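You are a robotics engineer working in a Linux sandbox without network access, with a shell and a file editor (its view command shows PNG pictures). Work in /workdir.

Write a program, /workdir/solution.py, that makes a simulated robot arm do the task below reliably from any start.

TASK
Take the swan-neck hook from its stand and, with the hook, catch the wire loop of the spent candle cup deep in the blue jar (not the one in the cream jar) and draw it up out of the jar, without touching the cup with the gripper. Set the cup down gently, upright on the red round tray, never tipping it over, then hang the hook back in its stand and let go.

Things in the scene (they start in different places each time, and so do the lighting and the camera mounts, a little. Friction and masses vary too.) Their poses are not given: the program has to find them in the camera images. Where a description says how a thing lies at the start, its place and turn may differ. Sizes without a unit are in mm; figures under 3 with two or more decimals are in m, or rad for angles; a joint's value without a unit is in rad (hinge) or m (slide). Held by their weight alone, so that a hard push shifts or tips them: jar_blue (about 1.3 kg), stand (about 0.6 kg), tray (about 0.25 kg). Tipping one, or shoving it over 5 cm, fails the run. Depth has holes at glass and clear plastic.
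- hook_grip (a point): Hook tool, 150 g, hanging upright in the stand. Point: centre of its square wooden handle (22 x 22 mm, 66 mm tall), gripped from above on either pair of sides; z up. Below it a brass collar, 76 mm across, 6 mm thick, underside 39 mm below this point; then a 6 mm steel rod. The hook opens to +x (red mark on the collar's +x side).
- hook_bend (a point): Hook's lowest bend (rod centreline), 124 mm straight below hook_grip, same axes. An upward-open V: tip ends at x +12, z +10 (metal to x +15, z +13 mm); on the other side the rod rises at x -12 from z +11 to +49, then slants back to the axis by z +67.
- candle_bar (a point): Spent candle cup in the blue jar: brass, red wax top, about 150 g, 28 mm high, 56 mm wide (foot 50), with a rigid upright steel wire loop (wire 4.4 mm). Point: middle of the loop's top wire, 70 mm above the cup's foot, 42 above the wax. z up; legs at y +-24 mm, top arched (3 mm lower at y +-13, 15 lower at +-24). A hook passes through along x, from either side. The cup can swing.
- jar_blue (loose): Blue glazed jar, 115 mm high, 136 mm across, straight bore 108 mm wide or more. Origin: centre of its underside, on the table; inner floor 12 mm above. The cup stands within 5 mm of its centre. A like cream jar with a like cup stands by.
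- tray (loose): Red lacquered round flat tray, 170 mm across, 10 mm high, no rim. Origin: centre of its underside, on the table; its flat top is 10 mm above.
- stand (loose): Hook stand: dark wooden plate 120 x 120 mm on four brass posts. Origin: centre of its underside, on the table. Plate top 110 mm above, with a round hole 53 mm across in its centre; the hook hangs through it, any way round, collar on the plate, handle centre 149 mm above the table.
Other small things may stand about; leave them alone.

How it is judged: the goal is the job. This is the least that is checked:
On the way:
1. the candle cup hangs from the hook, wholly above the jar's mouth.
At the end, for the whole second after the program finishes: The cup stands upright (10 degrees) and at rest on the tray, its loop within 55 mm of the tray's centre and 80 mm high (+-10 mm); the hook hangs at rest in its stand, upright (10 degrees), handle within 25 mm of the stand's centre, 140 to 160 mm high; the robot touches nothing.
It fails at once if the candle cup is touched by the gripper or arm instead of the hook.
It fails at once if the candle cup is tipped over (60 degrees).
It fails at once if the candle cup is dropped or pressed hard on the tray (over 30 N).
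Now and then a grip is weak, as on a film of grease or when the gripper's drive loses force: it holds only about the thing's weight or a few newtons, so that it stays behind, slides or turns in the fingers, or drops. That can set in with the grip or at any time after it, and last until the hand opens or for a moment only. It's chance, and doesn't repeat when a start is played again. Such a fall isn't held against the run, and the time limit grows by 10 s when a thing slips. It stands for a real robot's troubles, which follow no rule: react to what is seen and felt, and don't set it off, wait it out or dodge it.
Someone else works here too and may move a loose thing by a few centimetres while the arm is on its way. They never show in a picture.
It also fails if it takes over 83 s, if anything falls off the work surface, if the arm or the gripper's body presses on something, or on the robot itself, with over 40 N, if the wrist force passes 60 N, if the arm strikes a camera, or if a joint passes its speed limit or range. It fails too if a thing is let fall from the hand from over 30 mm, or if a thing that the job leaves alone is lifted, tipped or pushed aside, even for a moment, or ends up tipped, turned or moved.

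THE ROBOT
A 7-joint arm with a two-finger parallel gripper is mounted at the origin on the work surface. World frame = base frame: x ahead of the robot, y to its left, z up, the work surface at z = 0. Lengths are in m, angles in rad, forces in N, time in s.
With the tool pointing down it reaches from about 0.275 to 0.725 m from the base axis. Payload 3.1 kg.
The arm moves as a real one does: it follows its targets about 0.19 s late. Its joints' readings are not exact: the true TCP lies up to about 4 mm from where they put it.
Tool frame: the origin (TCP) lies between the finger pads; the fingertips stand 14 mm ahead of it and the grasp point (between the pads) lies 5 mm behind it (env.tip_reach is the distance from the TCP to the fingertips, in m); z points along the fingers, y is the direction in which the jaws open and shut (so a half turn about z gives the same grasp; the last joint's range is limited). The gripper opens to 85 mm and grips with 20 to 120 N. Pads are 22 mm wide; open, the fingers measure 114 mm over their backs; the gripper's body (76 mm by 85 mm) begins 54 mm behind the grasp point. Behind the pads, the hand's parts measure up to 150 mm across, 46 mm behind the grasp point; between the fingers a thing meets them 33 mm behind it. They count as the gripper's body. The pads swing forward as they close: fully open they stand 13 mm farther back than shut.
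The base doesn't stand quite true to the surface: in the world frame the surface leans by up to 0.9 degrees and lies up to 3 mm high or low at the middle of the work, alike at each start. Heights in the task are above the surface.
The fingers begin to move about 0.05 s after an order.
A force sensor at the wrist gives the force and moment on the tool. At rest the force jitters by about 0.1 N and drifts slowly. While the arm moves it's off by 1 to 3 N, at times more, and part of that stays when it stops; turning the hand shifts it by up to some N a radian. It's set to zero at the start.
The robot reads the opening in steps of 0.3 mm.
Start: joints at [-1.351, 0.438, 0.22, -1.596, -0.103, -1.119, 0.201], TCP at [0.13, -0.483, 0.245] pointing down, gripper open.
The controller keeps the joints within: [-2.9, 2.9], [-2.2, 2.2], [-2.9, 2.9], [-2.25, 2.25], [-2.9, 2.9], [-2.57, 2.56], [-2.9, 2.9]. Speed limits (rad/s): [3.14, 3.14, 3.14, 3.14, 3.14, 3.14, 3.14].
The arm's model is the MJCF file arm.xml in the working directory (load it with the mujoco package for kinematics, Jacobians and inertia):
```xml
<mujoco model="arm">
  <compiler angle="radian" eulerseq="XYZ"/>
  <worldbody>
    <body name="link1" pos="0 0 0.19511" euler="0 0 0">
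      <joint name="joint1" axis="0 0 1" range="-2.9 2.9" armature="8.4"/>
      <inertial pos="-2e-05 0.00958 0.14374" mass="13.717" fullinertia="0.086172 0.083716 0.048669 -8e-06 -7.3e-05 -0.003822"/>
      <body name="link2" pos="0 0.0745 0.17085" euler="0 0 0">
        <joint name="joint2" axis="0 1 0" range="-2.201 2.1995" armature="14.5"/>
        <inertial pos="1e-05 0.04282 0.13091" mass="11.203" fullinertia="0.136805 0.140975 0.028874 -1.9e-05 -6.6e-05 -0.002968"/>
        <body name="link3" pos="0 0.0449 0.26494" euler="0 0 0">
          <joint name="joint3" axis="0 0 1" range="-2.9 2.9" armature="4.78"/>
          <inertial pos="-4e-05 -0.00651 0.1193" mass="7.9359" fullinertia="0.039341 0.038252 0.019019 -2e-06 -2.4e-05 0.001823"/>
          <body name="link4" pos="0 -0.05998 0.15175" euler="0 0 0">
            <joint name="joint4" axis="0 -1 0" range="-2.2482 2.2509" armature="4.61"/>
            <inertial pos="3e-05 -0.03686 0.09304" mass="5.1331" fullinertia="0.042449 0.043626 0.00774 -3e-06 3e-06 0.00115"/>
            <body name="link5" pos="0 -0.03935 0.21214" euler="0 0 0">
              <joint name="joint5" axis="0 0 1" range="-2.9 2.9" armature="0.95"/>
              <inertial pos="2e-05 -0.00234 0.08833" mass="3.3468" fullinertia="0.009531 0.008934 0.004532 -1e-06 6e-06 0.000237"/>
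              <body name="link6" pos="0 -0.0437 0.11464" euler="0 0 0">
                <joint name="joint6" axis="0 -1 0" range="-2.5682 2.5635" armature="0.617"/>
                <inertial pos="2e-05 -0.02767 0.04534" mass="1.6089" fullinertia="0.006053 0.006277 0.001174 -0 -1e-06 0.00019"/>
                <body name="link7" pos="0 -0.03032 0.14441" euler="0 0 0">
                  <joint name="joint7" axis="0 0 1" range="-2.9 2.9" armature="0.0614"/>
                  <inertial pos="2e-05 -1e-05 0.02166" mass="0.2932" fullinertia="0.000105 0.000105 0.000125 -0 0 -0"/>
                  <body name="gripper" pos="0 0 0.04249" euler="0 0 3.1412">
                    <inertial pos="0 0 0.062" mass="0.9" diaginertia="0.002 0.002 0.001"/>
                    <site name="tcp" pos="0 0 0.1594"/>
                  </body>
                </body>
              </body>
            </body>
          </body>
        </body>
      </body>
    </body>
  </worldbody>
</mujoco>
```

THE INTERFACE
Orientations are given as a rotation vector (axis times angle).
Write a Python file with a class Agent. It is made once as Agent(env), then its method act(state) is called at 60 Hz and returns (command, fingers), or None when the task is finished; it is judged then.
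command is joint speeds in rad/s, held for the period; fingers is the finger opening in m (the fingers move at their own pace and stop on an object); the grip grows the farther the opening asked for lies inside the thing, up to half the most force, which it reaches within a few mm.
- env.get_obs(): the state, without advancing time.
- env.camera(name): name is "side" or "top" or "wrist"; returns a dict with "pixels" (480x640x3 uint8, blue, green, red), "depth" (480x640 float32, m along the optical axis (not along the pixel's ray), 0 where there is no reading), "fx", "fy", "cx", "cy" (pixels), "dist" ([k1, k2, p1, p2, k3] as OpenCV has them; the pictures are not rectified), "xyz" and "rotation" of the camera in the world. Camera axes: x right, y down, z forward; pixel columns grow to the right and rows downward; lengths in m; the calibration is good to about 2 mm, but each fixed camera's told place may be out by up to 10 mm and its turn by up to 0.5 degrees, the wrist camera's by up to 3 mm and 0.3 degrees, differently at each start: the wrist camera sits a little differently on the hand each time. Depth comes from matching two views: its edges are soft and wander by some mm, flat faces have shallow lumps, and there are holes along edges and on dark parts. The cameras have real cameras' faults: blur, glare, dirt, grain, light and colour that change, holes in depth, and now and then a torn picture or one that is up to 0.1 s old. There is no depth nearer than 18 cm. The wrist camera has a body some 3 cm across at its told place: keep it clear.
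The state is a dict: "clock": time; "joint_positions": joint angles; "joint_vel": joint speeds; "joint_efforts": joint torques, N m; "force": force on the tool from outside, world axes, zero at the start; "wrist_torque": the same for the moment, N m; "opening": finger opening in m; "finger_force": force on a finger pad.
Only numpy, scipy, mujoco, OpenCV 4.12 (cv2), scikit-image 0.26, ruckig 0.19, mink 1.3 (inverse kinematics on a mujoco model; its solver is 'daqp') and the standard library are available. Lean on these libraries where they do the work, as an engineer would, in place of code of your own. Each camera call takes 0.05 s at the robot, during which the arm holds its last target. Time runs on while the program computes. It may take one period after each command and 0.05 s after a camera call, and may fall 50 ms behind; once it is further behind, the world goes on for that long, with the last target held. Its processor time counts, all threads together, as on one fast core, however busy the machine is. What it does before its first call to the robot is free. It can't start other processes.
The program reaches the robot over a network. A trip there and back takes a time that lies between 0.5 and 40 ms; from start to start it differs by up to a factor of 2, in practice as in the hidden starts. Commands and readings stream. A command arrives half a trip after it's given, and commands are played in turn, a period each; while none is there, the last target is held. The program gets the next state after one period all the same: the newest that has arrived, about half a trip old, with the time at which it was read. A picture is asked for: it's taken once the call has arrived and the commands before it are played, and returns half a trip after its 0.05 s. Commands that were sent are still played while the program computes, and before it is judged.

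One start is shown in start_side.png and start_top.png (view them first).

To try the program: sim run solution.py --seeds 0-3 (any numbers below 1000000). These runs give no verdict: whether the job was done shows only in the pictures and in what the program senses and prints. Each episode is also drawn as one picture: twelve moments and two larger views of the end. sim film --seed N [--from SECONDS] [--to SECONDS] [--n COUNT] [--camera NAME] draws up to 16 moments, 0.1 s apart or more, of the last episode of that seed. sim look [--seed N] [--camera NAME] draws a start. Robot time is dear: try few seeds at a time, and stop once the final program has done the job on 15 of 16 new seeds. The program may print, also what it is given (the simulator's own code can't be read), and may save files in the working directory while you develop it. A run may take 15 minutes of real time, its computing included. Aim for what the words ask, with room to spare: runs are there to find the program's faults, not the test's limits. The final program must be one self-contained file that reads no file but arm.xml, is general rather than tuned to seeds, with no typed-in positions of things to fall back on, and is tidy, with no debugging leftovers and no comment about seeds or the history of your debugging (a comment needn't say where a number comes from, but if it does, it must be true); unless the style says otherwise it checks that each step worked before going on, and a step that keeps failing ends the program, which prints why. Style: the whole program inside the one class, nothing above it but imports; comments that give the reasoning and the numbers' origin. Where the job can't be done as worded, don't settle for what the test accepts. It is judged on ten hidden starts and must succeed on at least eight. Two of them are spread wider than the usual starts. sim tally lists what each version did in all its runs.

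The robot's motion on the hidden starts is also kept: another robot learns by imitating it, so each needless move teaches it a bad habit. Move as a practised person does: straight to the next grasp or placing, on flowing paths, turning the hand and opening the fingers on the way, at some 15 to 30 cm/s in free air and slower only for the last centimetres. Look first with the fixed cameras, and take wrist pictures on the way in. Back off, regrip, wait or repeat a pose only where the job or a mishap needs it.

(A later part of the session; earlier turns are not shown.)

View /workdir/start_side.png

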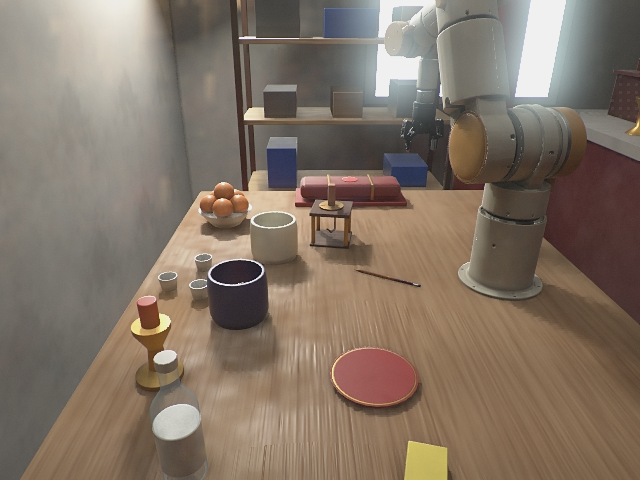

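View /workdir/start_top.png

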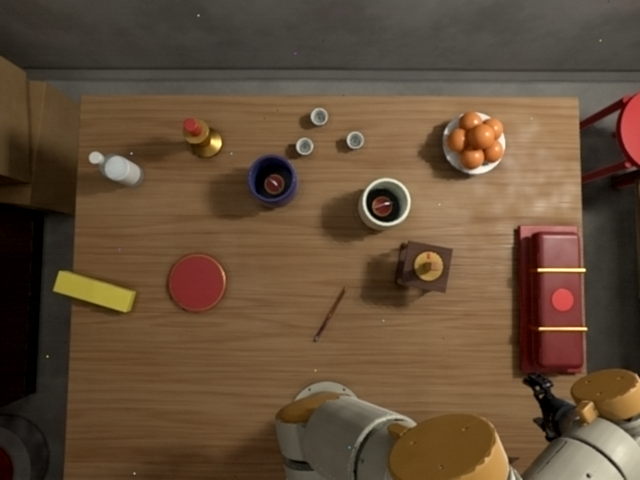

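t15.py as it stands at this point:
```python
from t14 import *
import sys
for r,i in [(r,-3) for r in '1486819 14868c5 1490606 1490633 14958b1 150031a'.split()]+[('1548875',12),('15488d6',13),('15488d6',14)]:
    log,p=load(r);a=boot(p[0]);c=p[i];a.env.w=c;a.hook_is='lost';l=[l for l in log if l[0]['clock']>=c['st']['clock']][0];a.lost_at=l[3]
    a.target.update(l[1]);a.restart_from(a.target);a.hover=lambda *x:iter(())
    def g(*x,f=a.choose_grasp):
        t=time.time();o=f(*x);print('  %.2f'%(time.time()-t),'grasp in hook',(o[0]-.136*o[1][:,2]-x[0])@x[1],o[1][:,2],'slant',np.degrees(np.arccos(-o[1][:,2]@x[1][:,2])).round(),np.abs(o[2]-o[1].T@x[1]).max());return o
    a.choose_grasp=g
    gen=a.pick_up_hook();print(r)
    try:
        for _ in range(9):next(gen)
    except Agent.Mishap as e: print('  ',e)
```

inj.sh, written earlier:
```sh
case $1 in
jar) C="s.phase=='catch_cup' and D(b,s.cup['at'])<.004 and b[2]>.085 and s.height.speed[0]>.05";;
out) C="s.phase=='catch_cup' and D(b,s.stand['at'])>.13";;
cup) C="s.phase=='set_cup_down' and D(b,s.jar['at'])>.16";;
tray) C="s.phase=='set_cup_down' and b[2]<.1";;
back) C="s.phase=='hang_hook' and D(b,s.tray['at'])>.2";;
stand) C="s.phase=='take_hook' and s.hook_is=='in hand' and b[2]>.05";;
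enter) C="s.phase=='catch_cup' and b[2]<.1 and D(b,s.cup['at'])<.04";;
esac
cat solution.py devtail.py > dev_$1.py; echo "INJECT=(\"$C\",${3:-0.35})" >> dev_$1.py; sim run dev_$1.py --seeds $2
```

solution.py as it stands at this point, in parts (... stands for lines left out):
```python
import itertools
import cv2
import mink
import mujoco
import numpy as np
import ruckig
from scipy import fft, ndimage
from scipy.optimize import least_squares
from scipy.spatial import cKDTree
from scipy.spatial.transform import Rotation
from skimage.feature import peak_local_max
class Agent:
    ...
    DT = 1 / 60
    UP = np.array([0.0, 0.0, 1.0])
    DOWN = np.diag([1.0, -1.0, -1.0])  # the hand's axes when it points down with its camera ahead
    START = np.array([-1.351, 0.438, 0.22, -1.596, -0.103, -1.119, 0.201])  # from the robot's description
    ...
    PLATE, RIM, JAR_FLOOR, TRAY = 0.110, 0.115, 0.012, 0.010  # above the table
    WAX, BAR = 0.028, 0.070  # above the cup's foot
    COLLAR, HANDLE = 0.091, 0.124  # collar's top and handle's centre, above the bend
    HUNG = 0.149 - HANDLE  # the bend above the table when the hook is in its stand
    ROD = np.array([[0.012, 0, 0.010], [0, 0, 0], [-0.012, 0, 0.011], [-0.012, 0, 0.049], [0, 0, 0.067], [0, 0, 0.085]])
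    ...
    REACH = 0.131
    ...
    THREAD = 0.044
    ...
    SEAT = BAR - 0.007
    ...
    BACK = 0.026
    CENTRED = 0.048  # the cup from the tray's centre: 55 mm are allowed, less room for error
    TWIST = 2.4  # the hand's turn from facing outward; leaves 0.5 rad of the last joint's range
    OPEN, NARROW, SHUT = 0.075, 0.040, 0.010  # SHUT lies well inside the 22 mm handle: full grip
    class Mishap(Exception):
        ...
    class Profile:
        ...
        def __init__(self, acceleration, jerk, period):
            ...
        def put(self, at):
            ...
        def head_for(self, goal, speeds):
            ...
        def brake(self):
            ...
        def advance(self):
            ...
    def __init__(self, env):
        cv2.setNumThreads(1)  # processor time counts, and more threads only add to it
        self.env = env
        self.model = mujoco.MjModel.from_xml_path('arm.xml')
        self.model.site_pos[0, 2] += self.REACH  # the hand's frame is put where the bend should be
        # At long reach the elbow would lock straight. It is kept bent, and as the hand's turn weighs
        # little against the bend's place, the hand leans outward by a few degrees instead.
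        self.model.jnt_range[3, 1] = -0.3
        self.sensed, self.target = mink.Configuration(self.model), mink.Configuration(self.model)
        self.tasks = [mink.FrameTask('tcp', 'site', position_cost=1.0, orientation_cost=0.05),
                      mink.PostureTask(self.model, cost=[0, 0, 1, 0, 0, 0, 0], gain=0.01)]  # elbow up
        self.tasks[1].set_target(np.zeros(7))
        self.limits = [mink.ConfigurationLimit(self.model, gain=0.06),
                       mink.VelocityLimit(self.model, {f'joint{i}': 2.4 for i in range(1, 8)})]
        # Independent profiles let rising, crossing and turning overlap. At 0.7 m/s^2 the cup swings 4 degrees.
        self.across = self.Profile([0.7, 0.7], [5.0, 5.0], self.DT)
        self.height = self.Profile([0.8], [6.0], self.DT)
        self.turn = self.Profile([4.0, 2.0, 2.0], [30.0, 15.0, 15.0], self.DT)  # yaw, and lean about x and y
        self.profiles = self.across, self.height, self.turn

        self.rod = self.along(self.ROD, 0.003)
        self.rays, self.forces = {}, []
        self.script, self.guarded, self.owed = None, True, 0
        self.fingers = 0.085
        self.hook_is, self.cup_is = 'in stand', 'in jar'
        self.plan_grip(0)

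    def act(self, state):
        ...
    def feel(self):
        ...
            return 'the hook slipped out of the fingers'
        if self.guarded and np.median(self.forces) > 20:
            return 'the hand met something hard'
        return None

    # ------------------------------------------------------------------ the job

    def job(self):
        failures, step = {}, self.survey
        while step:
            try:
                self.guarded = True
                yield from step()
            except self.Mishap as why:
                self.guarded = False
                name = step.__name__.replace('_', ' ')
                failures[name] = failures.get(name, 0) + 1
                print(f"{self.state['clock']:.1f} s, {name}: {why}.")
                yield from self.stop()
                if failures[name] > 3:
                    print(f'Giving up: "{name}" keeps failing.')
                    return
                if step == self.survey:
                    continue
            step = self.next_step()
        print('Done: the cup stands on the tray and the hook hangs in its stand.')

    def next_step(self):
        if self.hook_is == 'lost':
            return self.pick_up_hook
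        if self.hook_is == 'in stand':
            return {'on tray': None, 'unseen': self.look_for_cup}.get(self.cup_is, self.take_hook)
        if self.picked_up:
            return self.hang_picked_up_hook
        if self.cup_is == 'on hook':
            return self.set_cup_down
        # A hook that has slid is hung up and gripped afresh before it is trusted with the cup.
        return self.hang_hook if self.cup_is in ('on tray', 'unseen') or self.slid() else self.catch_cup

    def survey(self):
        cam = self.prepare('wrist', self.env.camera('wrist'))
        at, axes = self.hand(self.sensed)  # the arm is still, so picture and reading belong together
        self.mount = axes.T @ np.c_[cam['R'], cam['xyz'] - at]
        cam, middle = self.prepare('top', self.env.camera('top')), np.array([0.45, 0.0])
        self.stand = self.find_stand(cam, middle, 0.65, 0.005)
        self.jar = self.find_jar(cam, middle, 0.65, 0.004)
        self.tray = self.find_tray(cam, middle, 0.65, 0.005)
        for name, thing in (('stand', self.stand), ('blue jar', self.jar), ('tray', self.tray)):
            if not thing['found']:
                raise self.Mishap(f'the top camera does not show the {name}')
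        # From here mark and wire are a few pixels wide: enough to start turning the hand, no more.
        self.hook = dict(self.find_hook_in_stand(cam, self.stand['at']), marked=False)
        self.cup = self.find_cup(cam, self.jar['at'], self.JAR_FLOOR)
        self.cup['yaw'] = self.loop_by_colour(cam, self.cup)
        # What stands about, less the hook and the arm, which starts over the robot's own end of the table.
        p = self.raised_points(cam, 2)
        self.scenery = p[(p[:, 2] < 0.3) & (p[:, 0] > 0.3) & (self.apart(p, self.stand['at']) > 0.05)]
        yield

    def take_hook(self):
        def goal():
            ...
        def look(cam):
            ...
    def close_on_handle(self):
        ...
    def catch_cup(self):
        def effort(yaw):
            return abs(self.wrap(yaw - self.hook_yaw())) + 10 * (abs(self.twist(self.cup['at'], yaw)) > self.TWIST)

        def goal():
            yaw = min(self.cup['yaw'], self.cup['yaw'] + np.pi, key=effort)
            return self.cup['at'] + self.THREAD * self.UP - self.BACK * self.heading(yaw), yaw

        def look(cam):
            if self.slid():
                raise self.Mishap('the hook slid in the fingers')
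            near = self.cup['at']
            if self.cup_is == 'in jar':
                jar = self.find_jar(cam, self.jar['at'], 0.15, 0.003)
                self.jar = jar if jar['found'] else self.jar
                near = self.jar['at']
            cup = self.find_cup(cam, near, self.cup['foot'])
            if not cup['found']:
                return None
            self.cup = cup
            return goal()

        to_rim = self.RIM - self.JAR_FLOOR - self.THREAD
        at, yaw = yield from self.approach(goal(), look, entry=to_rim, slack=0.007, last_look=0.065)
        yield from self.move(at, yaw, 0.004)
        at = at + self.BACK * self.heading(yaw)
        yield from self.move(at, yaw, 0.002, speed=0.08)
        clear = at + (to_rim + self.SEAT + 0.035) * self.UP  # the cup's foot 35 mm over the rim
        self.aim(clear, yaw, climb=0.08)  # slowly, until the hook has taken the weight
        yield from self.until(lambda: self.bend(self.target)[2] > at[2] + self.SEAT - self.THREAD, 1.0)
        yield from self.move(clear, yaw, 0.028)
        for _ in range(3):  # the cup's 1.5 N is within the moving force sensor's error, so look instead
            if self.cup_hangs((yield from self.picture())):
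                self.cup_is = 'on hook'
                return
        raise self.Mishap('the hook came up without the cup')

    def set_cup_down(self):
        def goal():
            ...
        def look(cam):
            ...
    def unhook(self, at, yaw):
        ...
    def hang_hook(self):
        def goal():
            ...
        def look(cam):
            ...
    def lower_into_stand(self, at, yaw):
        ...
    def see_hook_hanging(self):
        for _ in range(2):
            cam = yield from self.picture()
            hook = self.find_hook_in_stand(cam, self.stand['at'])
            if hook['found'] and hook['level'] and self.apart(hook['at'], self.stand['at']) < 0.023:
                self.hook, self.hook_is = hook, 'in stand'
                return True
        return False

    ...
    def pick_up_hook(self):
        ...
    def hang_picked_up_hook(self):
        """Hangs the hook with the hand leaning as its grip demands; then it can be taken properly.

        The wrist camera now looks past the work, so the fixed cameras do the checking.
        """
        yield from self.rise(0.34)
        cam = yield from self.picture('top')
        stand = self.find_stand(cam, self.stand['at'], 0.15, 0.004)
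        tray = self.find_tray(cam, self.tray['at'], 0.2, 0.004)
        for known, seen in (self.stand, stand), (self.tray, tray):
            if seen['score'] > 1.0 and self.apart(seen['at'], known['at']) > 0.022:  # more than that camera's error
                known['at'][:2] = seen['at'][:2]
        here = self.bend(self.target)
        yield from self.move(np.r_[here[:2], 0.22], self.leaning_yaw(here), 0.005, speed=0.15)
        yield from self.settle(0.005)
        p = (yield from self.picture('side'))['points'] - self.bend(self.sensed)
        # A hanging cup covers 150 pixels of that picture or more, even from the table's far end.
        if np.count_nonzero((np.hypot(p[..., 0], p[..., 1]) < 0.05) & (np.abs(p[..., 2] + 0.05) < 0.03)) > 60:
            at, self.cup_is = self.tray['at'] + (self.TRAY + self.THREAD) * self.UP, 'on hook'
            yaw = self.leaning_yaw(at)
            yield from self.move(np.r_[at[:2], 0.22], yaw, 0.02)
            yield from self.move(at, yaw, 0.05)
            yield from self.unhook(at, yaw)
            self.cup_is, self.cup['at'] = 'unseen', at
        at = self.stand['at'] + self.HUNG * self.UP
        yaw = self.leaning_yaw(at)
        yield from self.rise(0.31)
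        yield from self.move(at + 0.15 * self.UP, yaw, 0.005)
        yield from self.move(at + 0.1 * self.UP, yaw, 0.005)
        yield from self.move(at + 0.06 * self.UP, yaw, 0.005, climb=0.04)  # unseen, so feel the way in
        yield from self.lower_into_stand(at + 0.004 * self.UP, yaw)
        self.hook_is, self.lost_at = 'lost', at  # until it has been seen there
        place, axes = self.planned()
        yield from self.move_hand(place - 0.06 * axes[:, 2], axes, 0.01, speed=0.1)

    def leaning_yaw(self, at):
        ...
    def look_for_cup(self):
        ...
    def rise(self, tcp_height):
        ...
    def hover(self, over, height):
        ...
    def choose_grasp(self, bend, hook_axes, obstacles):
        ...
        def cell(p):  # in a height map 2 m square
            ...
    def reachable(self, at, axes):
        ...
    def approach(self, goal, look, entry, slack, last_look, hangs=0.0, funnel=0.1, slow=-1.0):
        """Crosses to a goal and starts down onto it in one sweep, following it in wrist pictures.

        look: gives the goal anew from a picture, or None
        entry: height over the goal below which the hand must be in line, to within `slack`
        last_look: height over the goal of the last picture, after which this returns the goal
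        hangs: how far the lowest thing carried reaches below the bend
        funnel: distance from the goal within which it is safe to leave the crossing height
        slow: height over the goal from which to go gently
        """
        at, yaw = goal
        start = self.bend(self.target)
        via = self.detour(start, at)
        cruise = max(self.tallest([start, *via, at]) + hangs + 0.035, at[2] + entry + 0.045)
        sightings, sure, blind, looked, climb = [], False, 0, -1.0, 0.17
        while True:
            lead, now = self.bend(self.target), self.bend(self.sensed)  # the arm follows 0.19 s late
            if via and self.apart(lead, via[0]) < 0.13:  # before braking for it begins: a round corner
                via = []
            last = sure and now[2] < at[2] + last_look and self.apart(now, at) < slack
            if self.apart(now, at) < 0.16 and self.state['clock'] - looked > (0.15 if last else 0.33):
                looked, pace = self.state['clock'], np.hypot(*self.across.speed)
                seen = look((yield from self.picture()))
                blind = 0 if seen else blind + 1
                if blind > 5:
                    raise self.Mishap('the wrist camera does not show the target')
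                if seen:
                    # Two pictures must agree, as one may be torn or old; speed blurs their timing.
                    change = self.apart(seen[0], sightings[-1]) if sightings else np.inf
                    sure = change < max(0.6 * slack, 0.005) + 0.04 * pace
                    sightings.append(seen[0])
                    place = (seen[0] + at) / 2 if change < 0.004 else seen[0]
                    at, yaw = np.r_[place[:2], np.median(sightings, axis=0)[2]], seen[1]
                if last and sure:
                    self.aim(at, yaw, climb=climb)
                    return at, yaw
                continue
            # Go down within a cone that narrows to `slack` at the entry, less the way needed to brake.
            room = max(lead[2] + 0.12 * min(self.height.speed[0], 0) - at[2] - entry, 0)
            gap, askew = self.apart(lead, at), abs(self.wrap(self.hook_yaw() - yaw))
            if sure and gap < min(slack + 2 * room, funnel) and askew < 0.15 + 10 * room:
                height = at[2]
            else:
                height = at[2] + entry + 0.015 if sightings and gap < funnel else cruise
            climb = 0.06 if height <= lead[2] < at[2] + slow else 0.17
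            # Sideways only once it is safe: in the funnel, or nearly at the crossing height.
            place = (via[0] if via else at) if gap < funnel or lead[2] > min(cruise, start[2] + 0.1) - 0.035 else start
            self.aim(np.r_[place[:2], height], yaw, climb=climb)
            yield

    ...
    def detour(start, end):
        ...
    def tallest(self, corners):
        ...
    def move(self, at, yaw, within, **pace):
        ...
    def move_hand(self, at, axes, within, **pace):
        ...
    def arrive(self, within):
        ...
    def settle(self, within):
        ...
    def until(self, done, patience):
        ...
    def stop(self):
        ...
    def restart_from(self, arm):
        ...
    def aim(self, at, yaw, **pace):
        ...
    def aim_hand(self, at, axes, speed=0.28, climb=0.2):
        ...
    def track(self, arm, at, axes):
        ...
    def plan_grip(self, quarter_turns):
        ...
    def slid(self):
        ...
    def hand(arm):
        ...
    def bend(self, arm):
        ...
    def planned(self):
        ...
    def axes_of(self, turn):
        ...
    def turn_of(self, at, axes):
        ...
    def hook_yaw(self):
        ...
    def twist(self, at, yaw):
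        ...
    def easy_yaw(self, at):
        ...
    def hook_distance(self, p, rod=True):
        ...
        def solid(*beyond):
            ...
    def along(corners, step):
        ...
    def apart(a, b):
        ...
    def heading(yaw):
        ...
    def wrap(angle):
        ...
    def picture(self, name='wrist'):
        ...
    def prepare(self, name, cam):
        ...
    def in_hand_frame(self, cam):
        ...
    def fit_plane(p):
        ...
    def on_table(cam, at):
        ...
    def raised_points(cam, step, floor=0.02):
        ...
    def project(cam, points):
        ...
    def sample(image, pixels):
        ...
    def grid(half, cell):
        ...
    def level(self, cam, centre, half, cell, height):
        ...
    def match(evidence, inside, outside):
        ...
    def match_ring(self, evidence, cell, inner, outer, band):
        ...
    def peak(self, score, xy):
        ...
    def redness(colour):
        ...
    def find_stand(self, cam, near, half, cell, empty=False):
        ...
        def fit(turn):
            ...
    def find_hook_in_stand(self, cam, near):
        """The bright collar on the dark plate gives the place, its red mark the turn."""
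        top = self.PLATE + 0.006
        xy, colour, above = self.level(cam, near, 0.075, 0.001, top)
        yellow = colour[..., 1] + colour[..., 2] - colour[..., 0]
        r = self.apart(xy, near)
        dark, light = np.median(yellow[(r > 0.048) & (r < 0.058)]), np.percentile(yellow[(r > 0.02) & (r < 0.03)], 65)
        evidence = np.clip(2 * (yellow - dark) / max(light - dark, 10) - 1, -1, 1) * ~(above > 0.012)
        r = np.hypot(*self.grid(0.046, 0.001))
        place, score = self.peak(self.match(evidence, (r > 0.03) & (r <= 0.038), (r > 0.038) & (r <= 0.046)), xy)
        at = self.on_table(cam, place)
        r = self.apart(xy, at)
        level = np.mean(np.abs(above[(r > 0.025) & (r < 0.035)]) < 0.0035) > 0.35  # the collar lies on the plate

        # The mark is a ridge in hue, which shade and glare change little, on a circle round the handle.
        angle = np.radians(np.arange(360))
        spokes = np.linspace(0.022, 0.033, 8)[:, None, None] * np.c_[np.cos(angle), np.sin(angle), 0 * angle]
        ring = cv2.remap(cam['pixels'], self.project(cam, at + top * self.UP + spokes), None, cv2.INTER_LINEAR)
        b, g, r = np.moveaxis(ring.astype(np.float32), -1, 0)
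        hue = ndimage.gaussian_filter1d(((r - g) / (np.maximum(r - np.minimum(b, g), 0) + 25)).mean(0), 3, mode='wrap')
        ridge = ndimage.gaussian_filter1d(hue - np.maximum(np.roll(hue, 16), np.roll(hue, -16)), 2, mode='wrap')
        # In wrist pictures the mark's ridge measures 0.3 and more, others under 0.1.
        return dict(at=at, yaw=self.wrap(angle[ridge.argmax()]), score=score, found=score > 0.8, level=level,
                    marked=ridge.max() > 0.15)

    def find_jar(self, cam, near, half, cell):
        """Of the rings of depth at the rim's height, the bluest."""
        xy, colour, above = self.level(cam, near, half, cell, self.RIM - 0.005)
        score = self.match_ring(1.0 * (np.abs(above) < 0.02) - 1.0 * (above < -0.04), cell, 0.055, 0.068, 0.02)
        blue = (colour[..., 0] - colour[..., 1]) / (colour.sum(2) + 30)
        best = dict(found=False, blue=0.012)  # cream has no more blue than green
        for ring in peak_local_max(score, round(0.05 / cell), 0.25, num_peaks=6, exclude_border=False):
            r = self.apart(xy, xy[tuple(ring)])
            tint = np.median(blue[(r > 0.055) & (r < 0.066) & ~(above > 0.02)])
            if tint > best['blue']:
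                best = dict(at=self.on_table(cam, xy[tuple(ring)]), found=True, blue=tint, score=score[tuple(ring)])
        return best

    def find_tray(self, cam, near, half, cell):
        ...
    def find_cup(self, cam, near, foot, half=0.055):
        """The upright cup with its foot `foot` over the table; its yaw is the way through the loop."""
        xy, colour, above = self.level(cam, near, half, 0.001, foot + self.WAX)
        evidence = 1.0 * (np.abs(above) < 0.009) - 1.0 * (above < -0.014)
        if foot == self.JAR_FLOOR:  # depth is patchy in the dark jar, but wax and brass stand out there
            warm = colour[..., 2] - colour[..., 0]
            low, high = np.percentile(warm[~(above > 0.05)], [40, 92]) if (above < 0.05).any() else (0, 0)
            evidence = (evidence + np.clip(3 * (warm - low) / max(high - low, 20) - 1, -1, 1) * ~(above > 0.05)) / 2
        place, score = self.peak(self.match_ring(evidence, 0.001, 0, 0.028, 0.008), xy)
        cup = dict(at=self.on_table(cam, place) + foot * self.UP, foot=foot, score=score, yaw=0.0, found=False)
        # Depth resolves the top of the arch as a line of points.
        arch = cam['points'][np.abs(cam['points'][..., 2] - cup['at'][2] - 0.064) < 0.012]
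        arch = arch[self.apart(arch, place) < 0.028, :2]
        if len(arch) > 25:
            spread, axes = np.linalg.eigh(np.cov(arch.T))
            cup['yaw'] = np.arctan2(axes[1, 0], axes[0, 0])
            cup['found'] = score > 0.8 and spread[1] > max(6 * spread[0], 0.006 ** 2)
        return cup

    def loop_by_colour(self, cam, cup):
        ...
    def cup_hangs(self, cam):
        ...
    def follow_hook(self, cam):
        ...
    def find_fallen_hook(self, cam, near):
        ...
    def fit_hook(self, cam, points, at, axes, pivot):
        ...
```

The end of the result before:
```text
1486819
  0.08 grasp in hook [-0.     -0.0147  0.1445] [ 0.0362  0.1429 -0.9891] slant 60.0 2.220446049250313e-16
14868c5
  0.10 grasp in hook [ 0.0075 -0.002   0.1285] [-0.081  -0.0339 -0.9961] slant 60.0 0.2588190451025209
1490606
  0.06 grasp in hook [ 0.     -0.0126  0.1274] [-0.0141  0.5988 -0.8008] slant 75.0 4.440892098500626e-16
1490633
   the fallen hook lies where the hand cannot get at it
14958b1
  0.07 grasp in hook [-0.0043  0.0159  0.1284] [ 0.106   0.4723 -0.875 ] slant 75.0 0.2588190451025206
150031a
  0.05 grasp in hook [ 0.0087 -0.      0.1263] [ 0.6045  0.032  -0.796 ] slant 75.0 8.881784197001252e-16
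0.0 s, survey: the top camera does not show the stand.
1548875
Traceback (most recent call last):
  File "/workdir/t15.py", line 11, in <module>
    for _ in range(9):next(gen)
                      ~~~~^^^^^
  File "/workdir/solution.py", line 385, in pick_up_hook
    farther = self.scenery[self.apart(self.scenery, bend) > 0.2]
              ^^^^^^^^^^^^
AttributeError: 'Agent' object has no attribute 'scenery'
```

```bash
cd /workdir; sed -i "s/boot(p\[0\])/boot([c for c in p if c['name']=='top'][0])/" t14.py t15.py; python t15.py | tail -6; mv runs/* old/; sh inj.sh jar 13; sh inj.sh cup 14;  sh inj.sh tray 11;  sh inj.sh out 16
```

```text
1548875
  0.14 grasp in hook [-0.    -0.012  0.156] [ 0.0074  0.1394 -0.9902] slant 45.0 2.220446049250313e-16
15488d6
  0.11 grasp in hook [-0.0064 -0.      0.1504] [ 0.0438  0.778  -0.6267] slant 45.0 4.440892098500626e-16
15488d6
  0.08 grasp in hook [-0.0064 -0.      0.1504] [ 0.0455  0.7734 -0.6323] slant 45.0 2.220446049250313e-16
seed 13: ran (47.91 s, 2.1 s of it while the program computed)
  peaks (forces smoothed over 0.04 s; joint_speed as a share of its limit): {'wrist_N': 7.83, 'joint_speed': 0.63}; upsets: ['tray was moved 32 mm at 38.9 s']
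  printed:
    ID 1586871
    inject at 9.525 [ 0.66173532 -0.05593171  0.08708299]
    10.0 s, set cup down: the hook slipped out of the fingers.
    Done: the cup stands on the tray and the hook hangs in its stand.
seed 13 drawn, picture: /workdir/pics/film_46_13.png
1 run
seed 14: ran (44.84 s, 2.18 s of it while the program computed)
  peaks (forces smoothed over 0.04 s; joint_speed as a share of its limit): {'wrist_N': 6.86, 'joint_speed': 0.51}
  printed:
    ID 1597433
    inject at 10.9583 [ 0.52796842 -0.11245161  0.22299302]
    11.5 s, set cup down: the hook slipped out of the fingers.
    Done: the cup stands on the tray and the hook hangs in its stand.
seed 14 drawn, picture: /workdir/pics/film_47_14.png
1 run
seed 11: ran (44.32 s, 1.64 s of it while the program computed)
  peaks (forces smoothed over 0.04 s; joint_speed as a share of its limit): {'wrist_N': 9.16, 'joint_speed': 0.65}
  printed:
    ID 16070c0
    inject at 12.025 [ 0.50963602 -0.39002395  0.09770399]
    12.5 s, set cup down: the hook slipped out of the fingers.
    Done: the cup stands on the tray and the hook hangs in its stand.
seed 11 drawn, picture: /workdir/pics/film_48_11.png
1 run
seed 16: ran (19.77 s, 8.04 s of it while the program computed)
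  peaks (forces smoothed over 0.04 s; joint_speed as a share of its limit): {'wrist_N': 6.79, 'joint_speed': 0.41}
  printed:
    ID 16160c6
    inject at 6.85 [0.60067072 0.26792469 0.16963237]
    7.3 s, catch cup: the hook slipped out of the fingers.
    8.9 s, pick up hook: the fallen hook lies where the hand cannot get at it.
    12.2 s, pick up hook: the fallen hook lies where the hand cannot get at it.
    14.3 s, pick up hook: the fallen hook lies where the hand cannot get at it.
    16.5 s, pick up hook: the fallen hook lies where the hand cannot get at it.
    Giving up: "pick up hook" keeps failing.
seed 16 drawn, picture: /workdir/pics/film_49_16.png
1 run
```

```bash
cd /workdir; grep -h PHASE runs/1597433.txt runs/16070c0.txt | tr '\n' ' '; python -c "
import cv2,numpy as np
im=[cv2.imread(f'pics/film_{k}.png') for k in ('46_13','47_14','48_11','49_16')]
cv2.imwrite('m.png',np.vstack([i[675:] for i in im]))"
```

View /workdir/m.png

```text
0.00 PHASE survey 0.23 PHASE take_hook 6.09 PHASE catch_cup 9.89 PHASE set_cup_down 11.97 PHASE pick_up_hook 20.45 PHASE hang_picked_up_hook 35.68 PHASE pick_up_hook 39.33 PHASE look_for_cup 0.00 PHASE survey 0.23 PHASE take_hook 5.35 PHASE catch_cup 8.98 PHASE set_cup_down 12.53 PHASE pick_up_hook 22.31 PHASE hang_picked_up_hook 35.83 PHASE pick_up_hook 39.23 PHASE look_for_cup
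```

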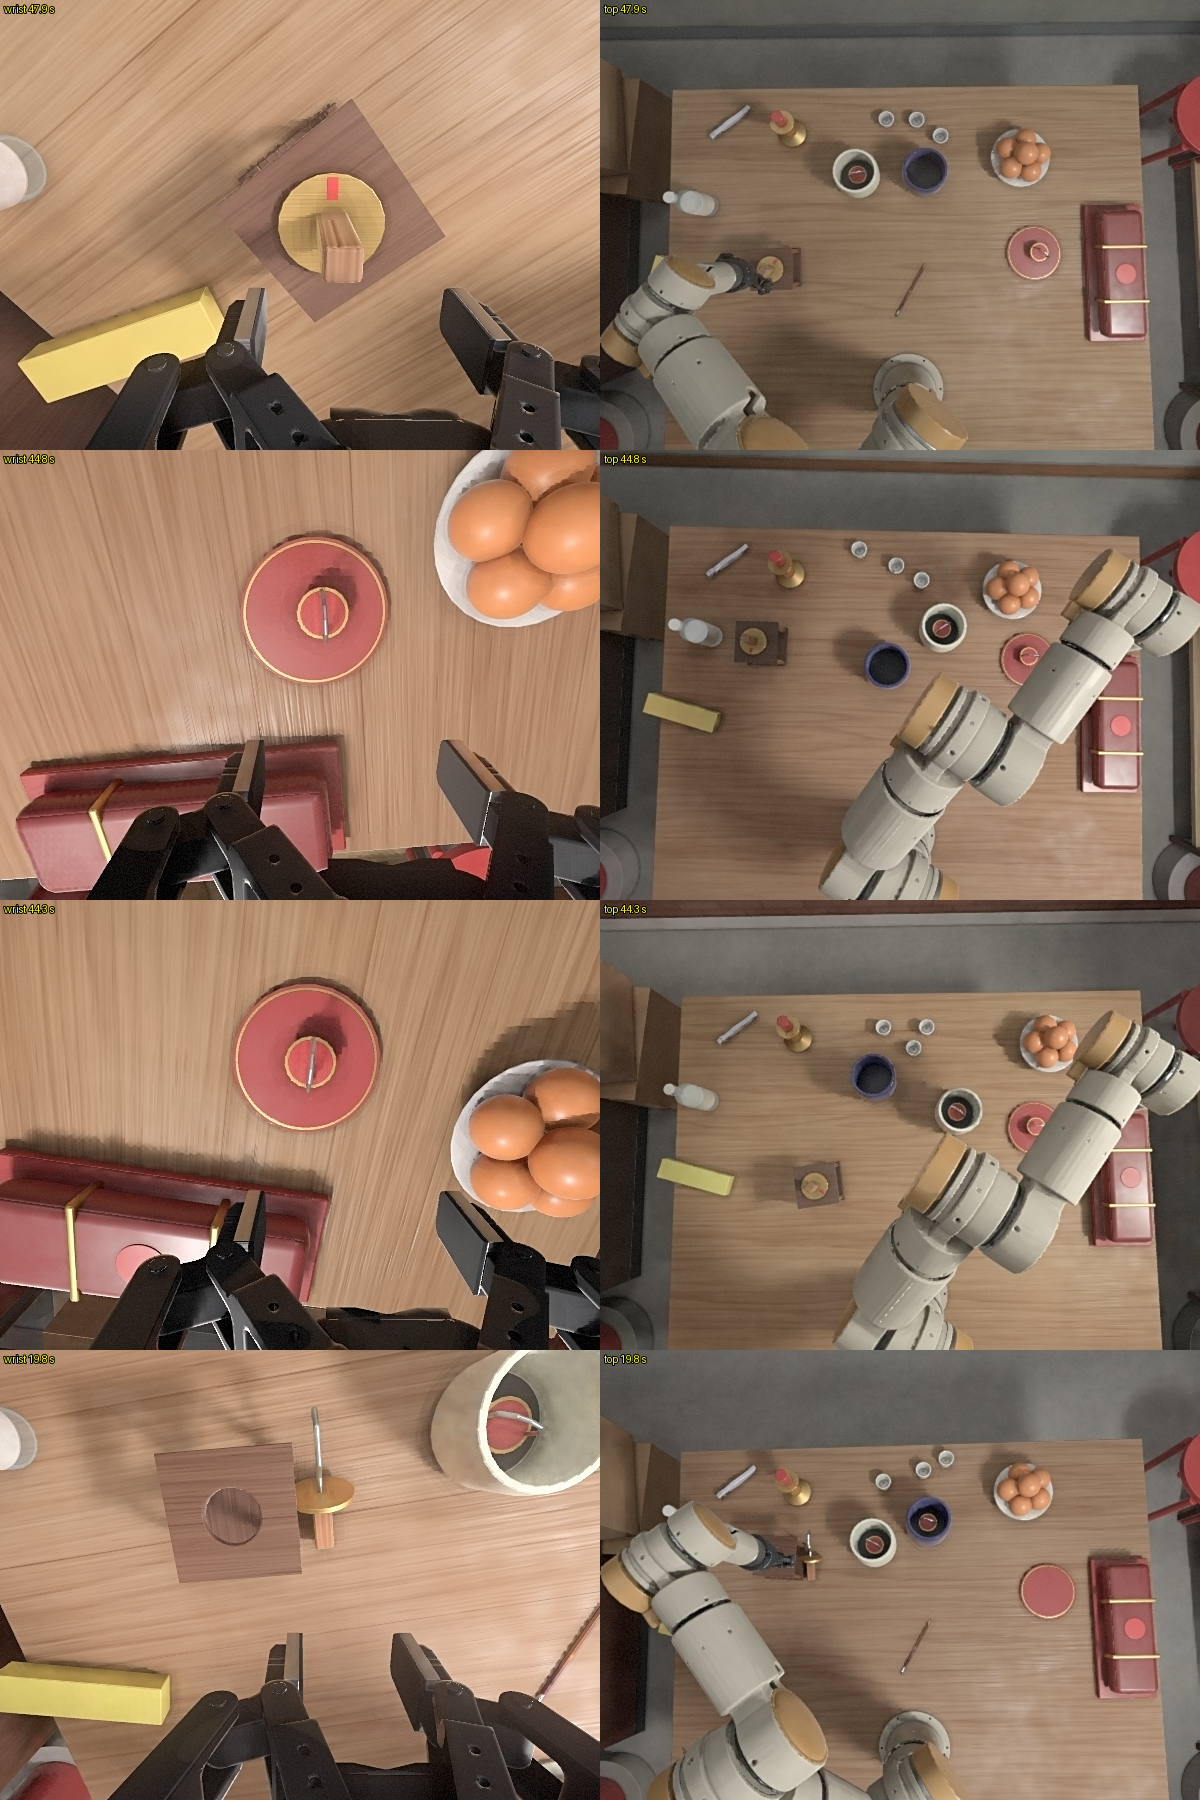

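```bash
cd /workdir; python - <<'E'
s=open('solution.py').read()
def rep(a,b):
    global s
    assert s.count(a)==1,a
    s=s.replace(a,b)
def cut(a,b,new=''):
    global s
    i=s.index(a);j=s.index(b,i);s=s[:i]+new+s[j:]
cut("    def job(self):","    def next_step",'''    def job(self):
        tries, step = {}, self.survey
        while step:
            name = step.__name__.replace('_', ' ')
            tries[name] = tries.get(name, 0) + 1
            if tries[name] > 4:
                print(f'Giving up: four tries at "{name}" have not done it.')
                return
            try:
                self.guarded = True
                yield from step()
            except self.Mishap as why:
                self.guarded = False
                print(f"{self.state['clock']:.1f} s, {name}: {why}.")
                yield from self.stop()
            step = self.next_step()
        print('Done: the cup stands on the tray and the hook hangs in its stand.')

''')
rep('''    def next_step(self):
''','''    def next_step(self):
        if self.scenery is None:
            return self.survey
''')
rep("        self.rays, self.forces = {}, []\n","        self.rays, self.forces, self.scenery = {}, [], None\n")
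rep("""        self.hook_is, self.cup_is = 'in stand', 'in jar'
""","""        self.hook_is = 'in stand'  # or 'in hand', 'lost'
        self.cup_is = 'in jar'  # or 'on hook', 'on tray', 'astray' (seen elsewhere), 'unseen'
""")
rep("""        cam, middle = self.prepare('top', self.env.camera('top')), np.array([0.45, 0.0])
""","""        cam = self.prepare('top', self.env.camera('top'))
        middle = np.array([0.45, 0.0])  # 0.65 m either way from here covers the arm's reach over the table
""")
rep('''        clear = at + (to_rim''','''        cup_was, self.cup_is = self.cup_is, 'on hook'
        clear = at + (to_rim''')
rep('''                self.cup_is = 'on hook'
                return
        raise''','''                return
        self.cup_is = cup_was
        raise''')
rep('''        start = self.bend(self.target)
        via = self.detour(start, at)
''','''        start = over = self.bend(self.target)
        via = self.detour(start, at)
''')
rep('''            # Sideways only once it is safe: in the funnel, or nearly at the crossing height.
            place = (via[0] if via else at) if gap < funnel or lead[2] > min(cruise, start[2] + 0.1) - 0.035 else start
            self.aim(np.r_[place[:2], height], yaw, climb=climb)''','''            if gap < funnel or lead[2] > cruise - 0.035:  # only then is it safe to go sideways
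                over = via[0] if via else at
            self.aim(np.r_[over[:2], height], yaw, climb=climb)''')
rep('''        r = self.apart(xy, at)
        level = np.mean(np.abs(above[(r > 0.025) & (r < 0.035)]) < 0.0035) > 0.35  # the collar lies on the plate
''','''        r = self.apart(xy, at)
        seated = np.mean(np.abs(above[(r > 0.025) & (r < 0.035)]) > 0.004) < 0.45  # the handle covers a part
''')
rep('''score=score, found=score > 0.8, level=level,
                    marked=''','''found=score > 0.8, seated=seated, marked=''')
rep("hook['level']","hook['seated']")
rep(", blue=tint, score=score[tuple(ring)])",", blue=tint)")
rep("foot=foot, score=score, yaw","foot=foot, yaw")
rep("the cup swings 4 degrees","the cup leans 4 degrees")
rep("covers 150 pixels of that picture or more, even","covers some 150 pixels of that picture even")
open('solution.py','w').write(s)
E
python -m pyflakes solution.py 2>&1 | head; awk 'length>124{print FILENAME": "FNR": "length}' solution.py; wc -l solution.py
mv runs/* old/
cat solution.py devtail.py > dev_q.py; cat >> dev_q.py <<'E'
_s=Agent.survey
def survey(s):
    yield from _s(s)
    s.stand['at'][:2]+=[.025,-.025];s.hook['at'][:2]+=[.025,-.025];s.jar['at'][:2]+=[-.025,-.025];s.cup['at'][:2]+=[-.025,-.025]
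Agent.survey=survey
_g=Agent.plan_grip
def pg(s,k): _g(s,1 if int(s.id[-1],16)%2 else -1)
Agent.plan_grip=pg
E
sim run dev_q.py --seeds 19-20; sh inj.sh out 21 0.06; sh inj.sh cup 22 0.06; sh inj.sh stand 23 0.09
```

```text
solution.py: 882: 125
solution.py: 954: 127
solution.py: 986: 126
solution.py: 997: 127
1007 solution.py
seed 19: ran (22.35 s, 0.05 s of it while the program computed)
  peaks (forces smoothed over 0.04 s; joint_speed as a share of its limit): {'wrist_N': 4.26, 'joint_speed': 0.4}
  printed:
    ID 162538f
    12.0 s, set cup down: the cup is not seen standing on the tray.
    Done: the cup stands on the tray and the hook hangs in its stand.
seed 20: ran (13.34 s, 0.11 s of it while the program computed)
  peaks (forces smoothed over 0.04 s; joint_speed as a share of its limit): {'wrist_N': 6.16, 'joint_speed': 0.53}
  printed:
    ID 162534d
    6.6 s, catch cup: the wrist camera does not show the target.
    8.4 s, catch cup: the wrist camera does not show the target.
    10.2 s, catch cup: the wrist camera does not show the target.
    11.9 s, catch cup: the wrist camera does not show the target.
    Giving up: four tries at "catch cup" have not done it.
seed 19 drawn, picture: /workdir/pics/film_51_19.png
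seed 20 drawn, picture: /workdir/pics/film_51_20.png
2 run
seed 21: ran (27.56 s, 0.2 s of it while the program computed)
  peaks (forces smoothed over 0.04 s; joint_speed as a share of its limit): {'wrist_N': 7.7, 'joint_speed': 0.39}
  printed:
    ID 1629514
    inject at 4.8667 [ 0.44479221 -0.3221371   0.17755466]
    6.0 s, catch cup: the hook slid in the fingers.
    Done: the cup stands on the tray and the hook hangs in its stand.
seed 21 drawn, picture: /workdir/pics/film_52_21.png
1 run
seed 22: ran (17.37 s, 0.23 s of it while the program computed)
  peaks (forces smoothed over 0.04 s; joint_speed as a share of its limit): {'wrist_N': 6.08, 'joint_speed': 0.29}
  printed:
    ID 16375aa
    inject at 9.0 [0.55039547 0.30466101 0.21144376]
    Done: the cup stands on the tray and the hook hangs in its stand.
seed 22 drawn, picture: /workdir/pics/film_53_22.png
1 run
seed 23: ran (32.11 s, 0.17 s of it while the program computed)
  peaks (forces smoothed over 0.04 s; joint_speed as a share of its limit): {'wrist_N': 9.26, 'joint_speed': 0.42}; upsets: ['tray was moved 27 mm at 23.5 s']
  printed:
    ID 164169f
    inject at 5.3583 [0.51755624 0.29225525 0.05047843]
    5.7 s, catch cup: the hook slipped out of the fingers.
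    11.0 s, catch cup: the hook slid in the fingers.
    Done: the cup stands on the tray and the hook hangs in its stand.
seed 23 drawn, picture: /workdir/pics/film_54_23.png
1 run
```

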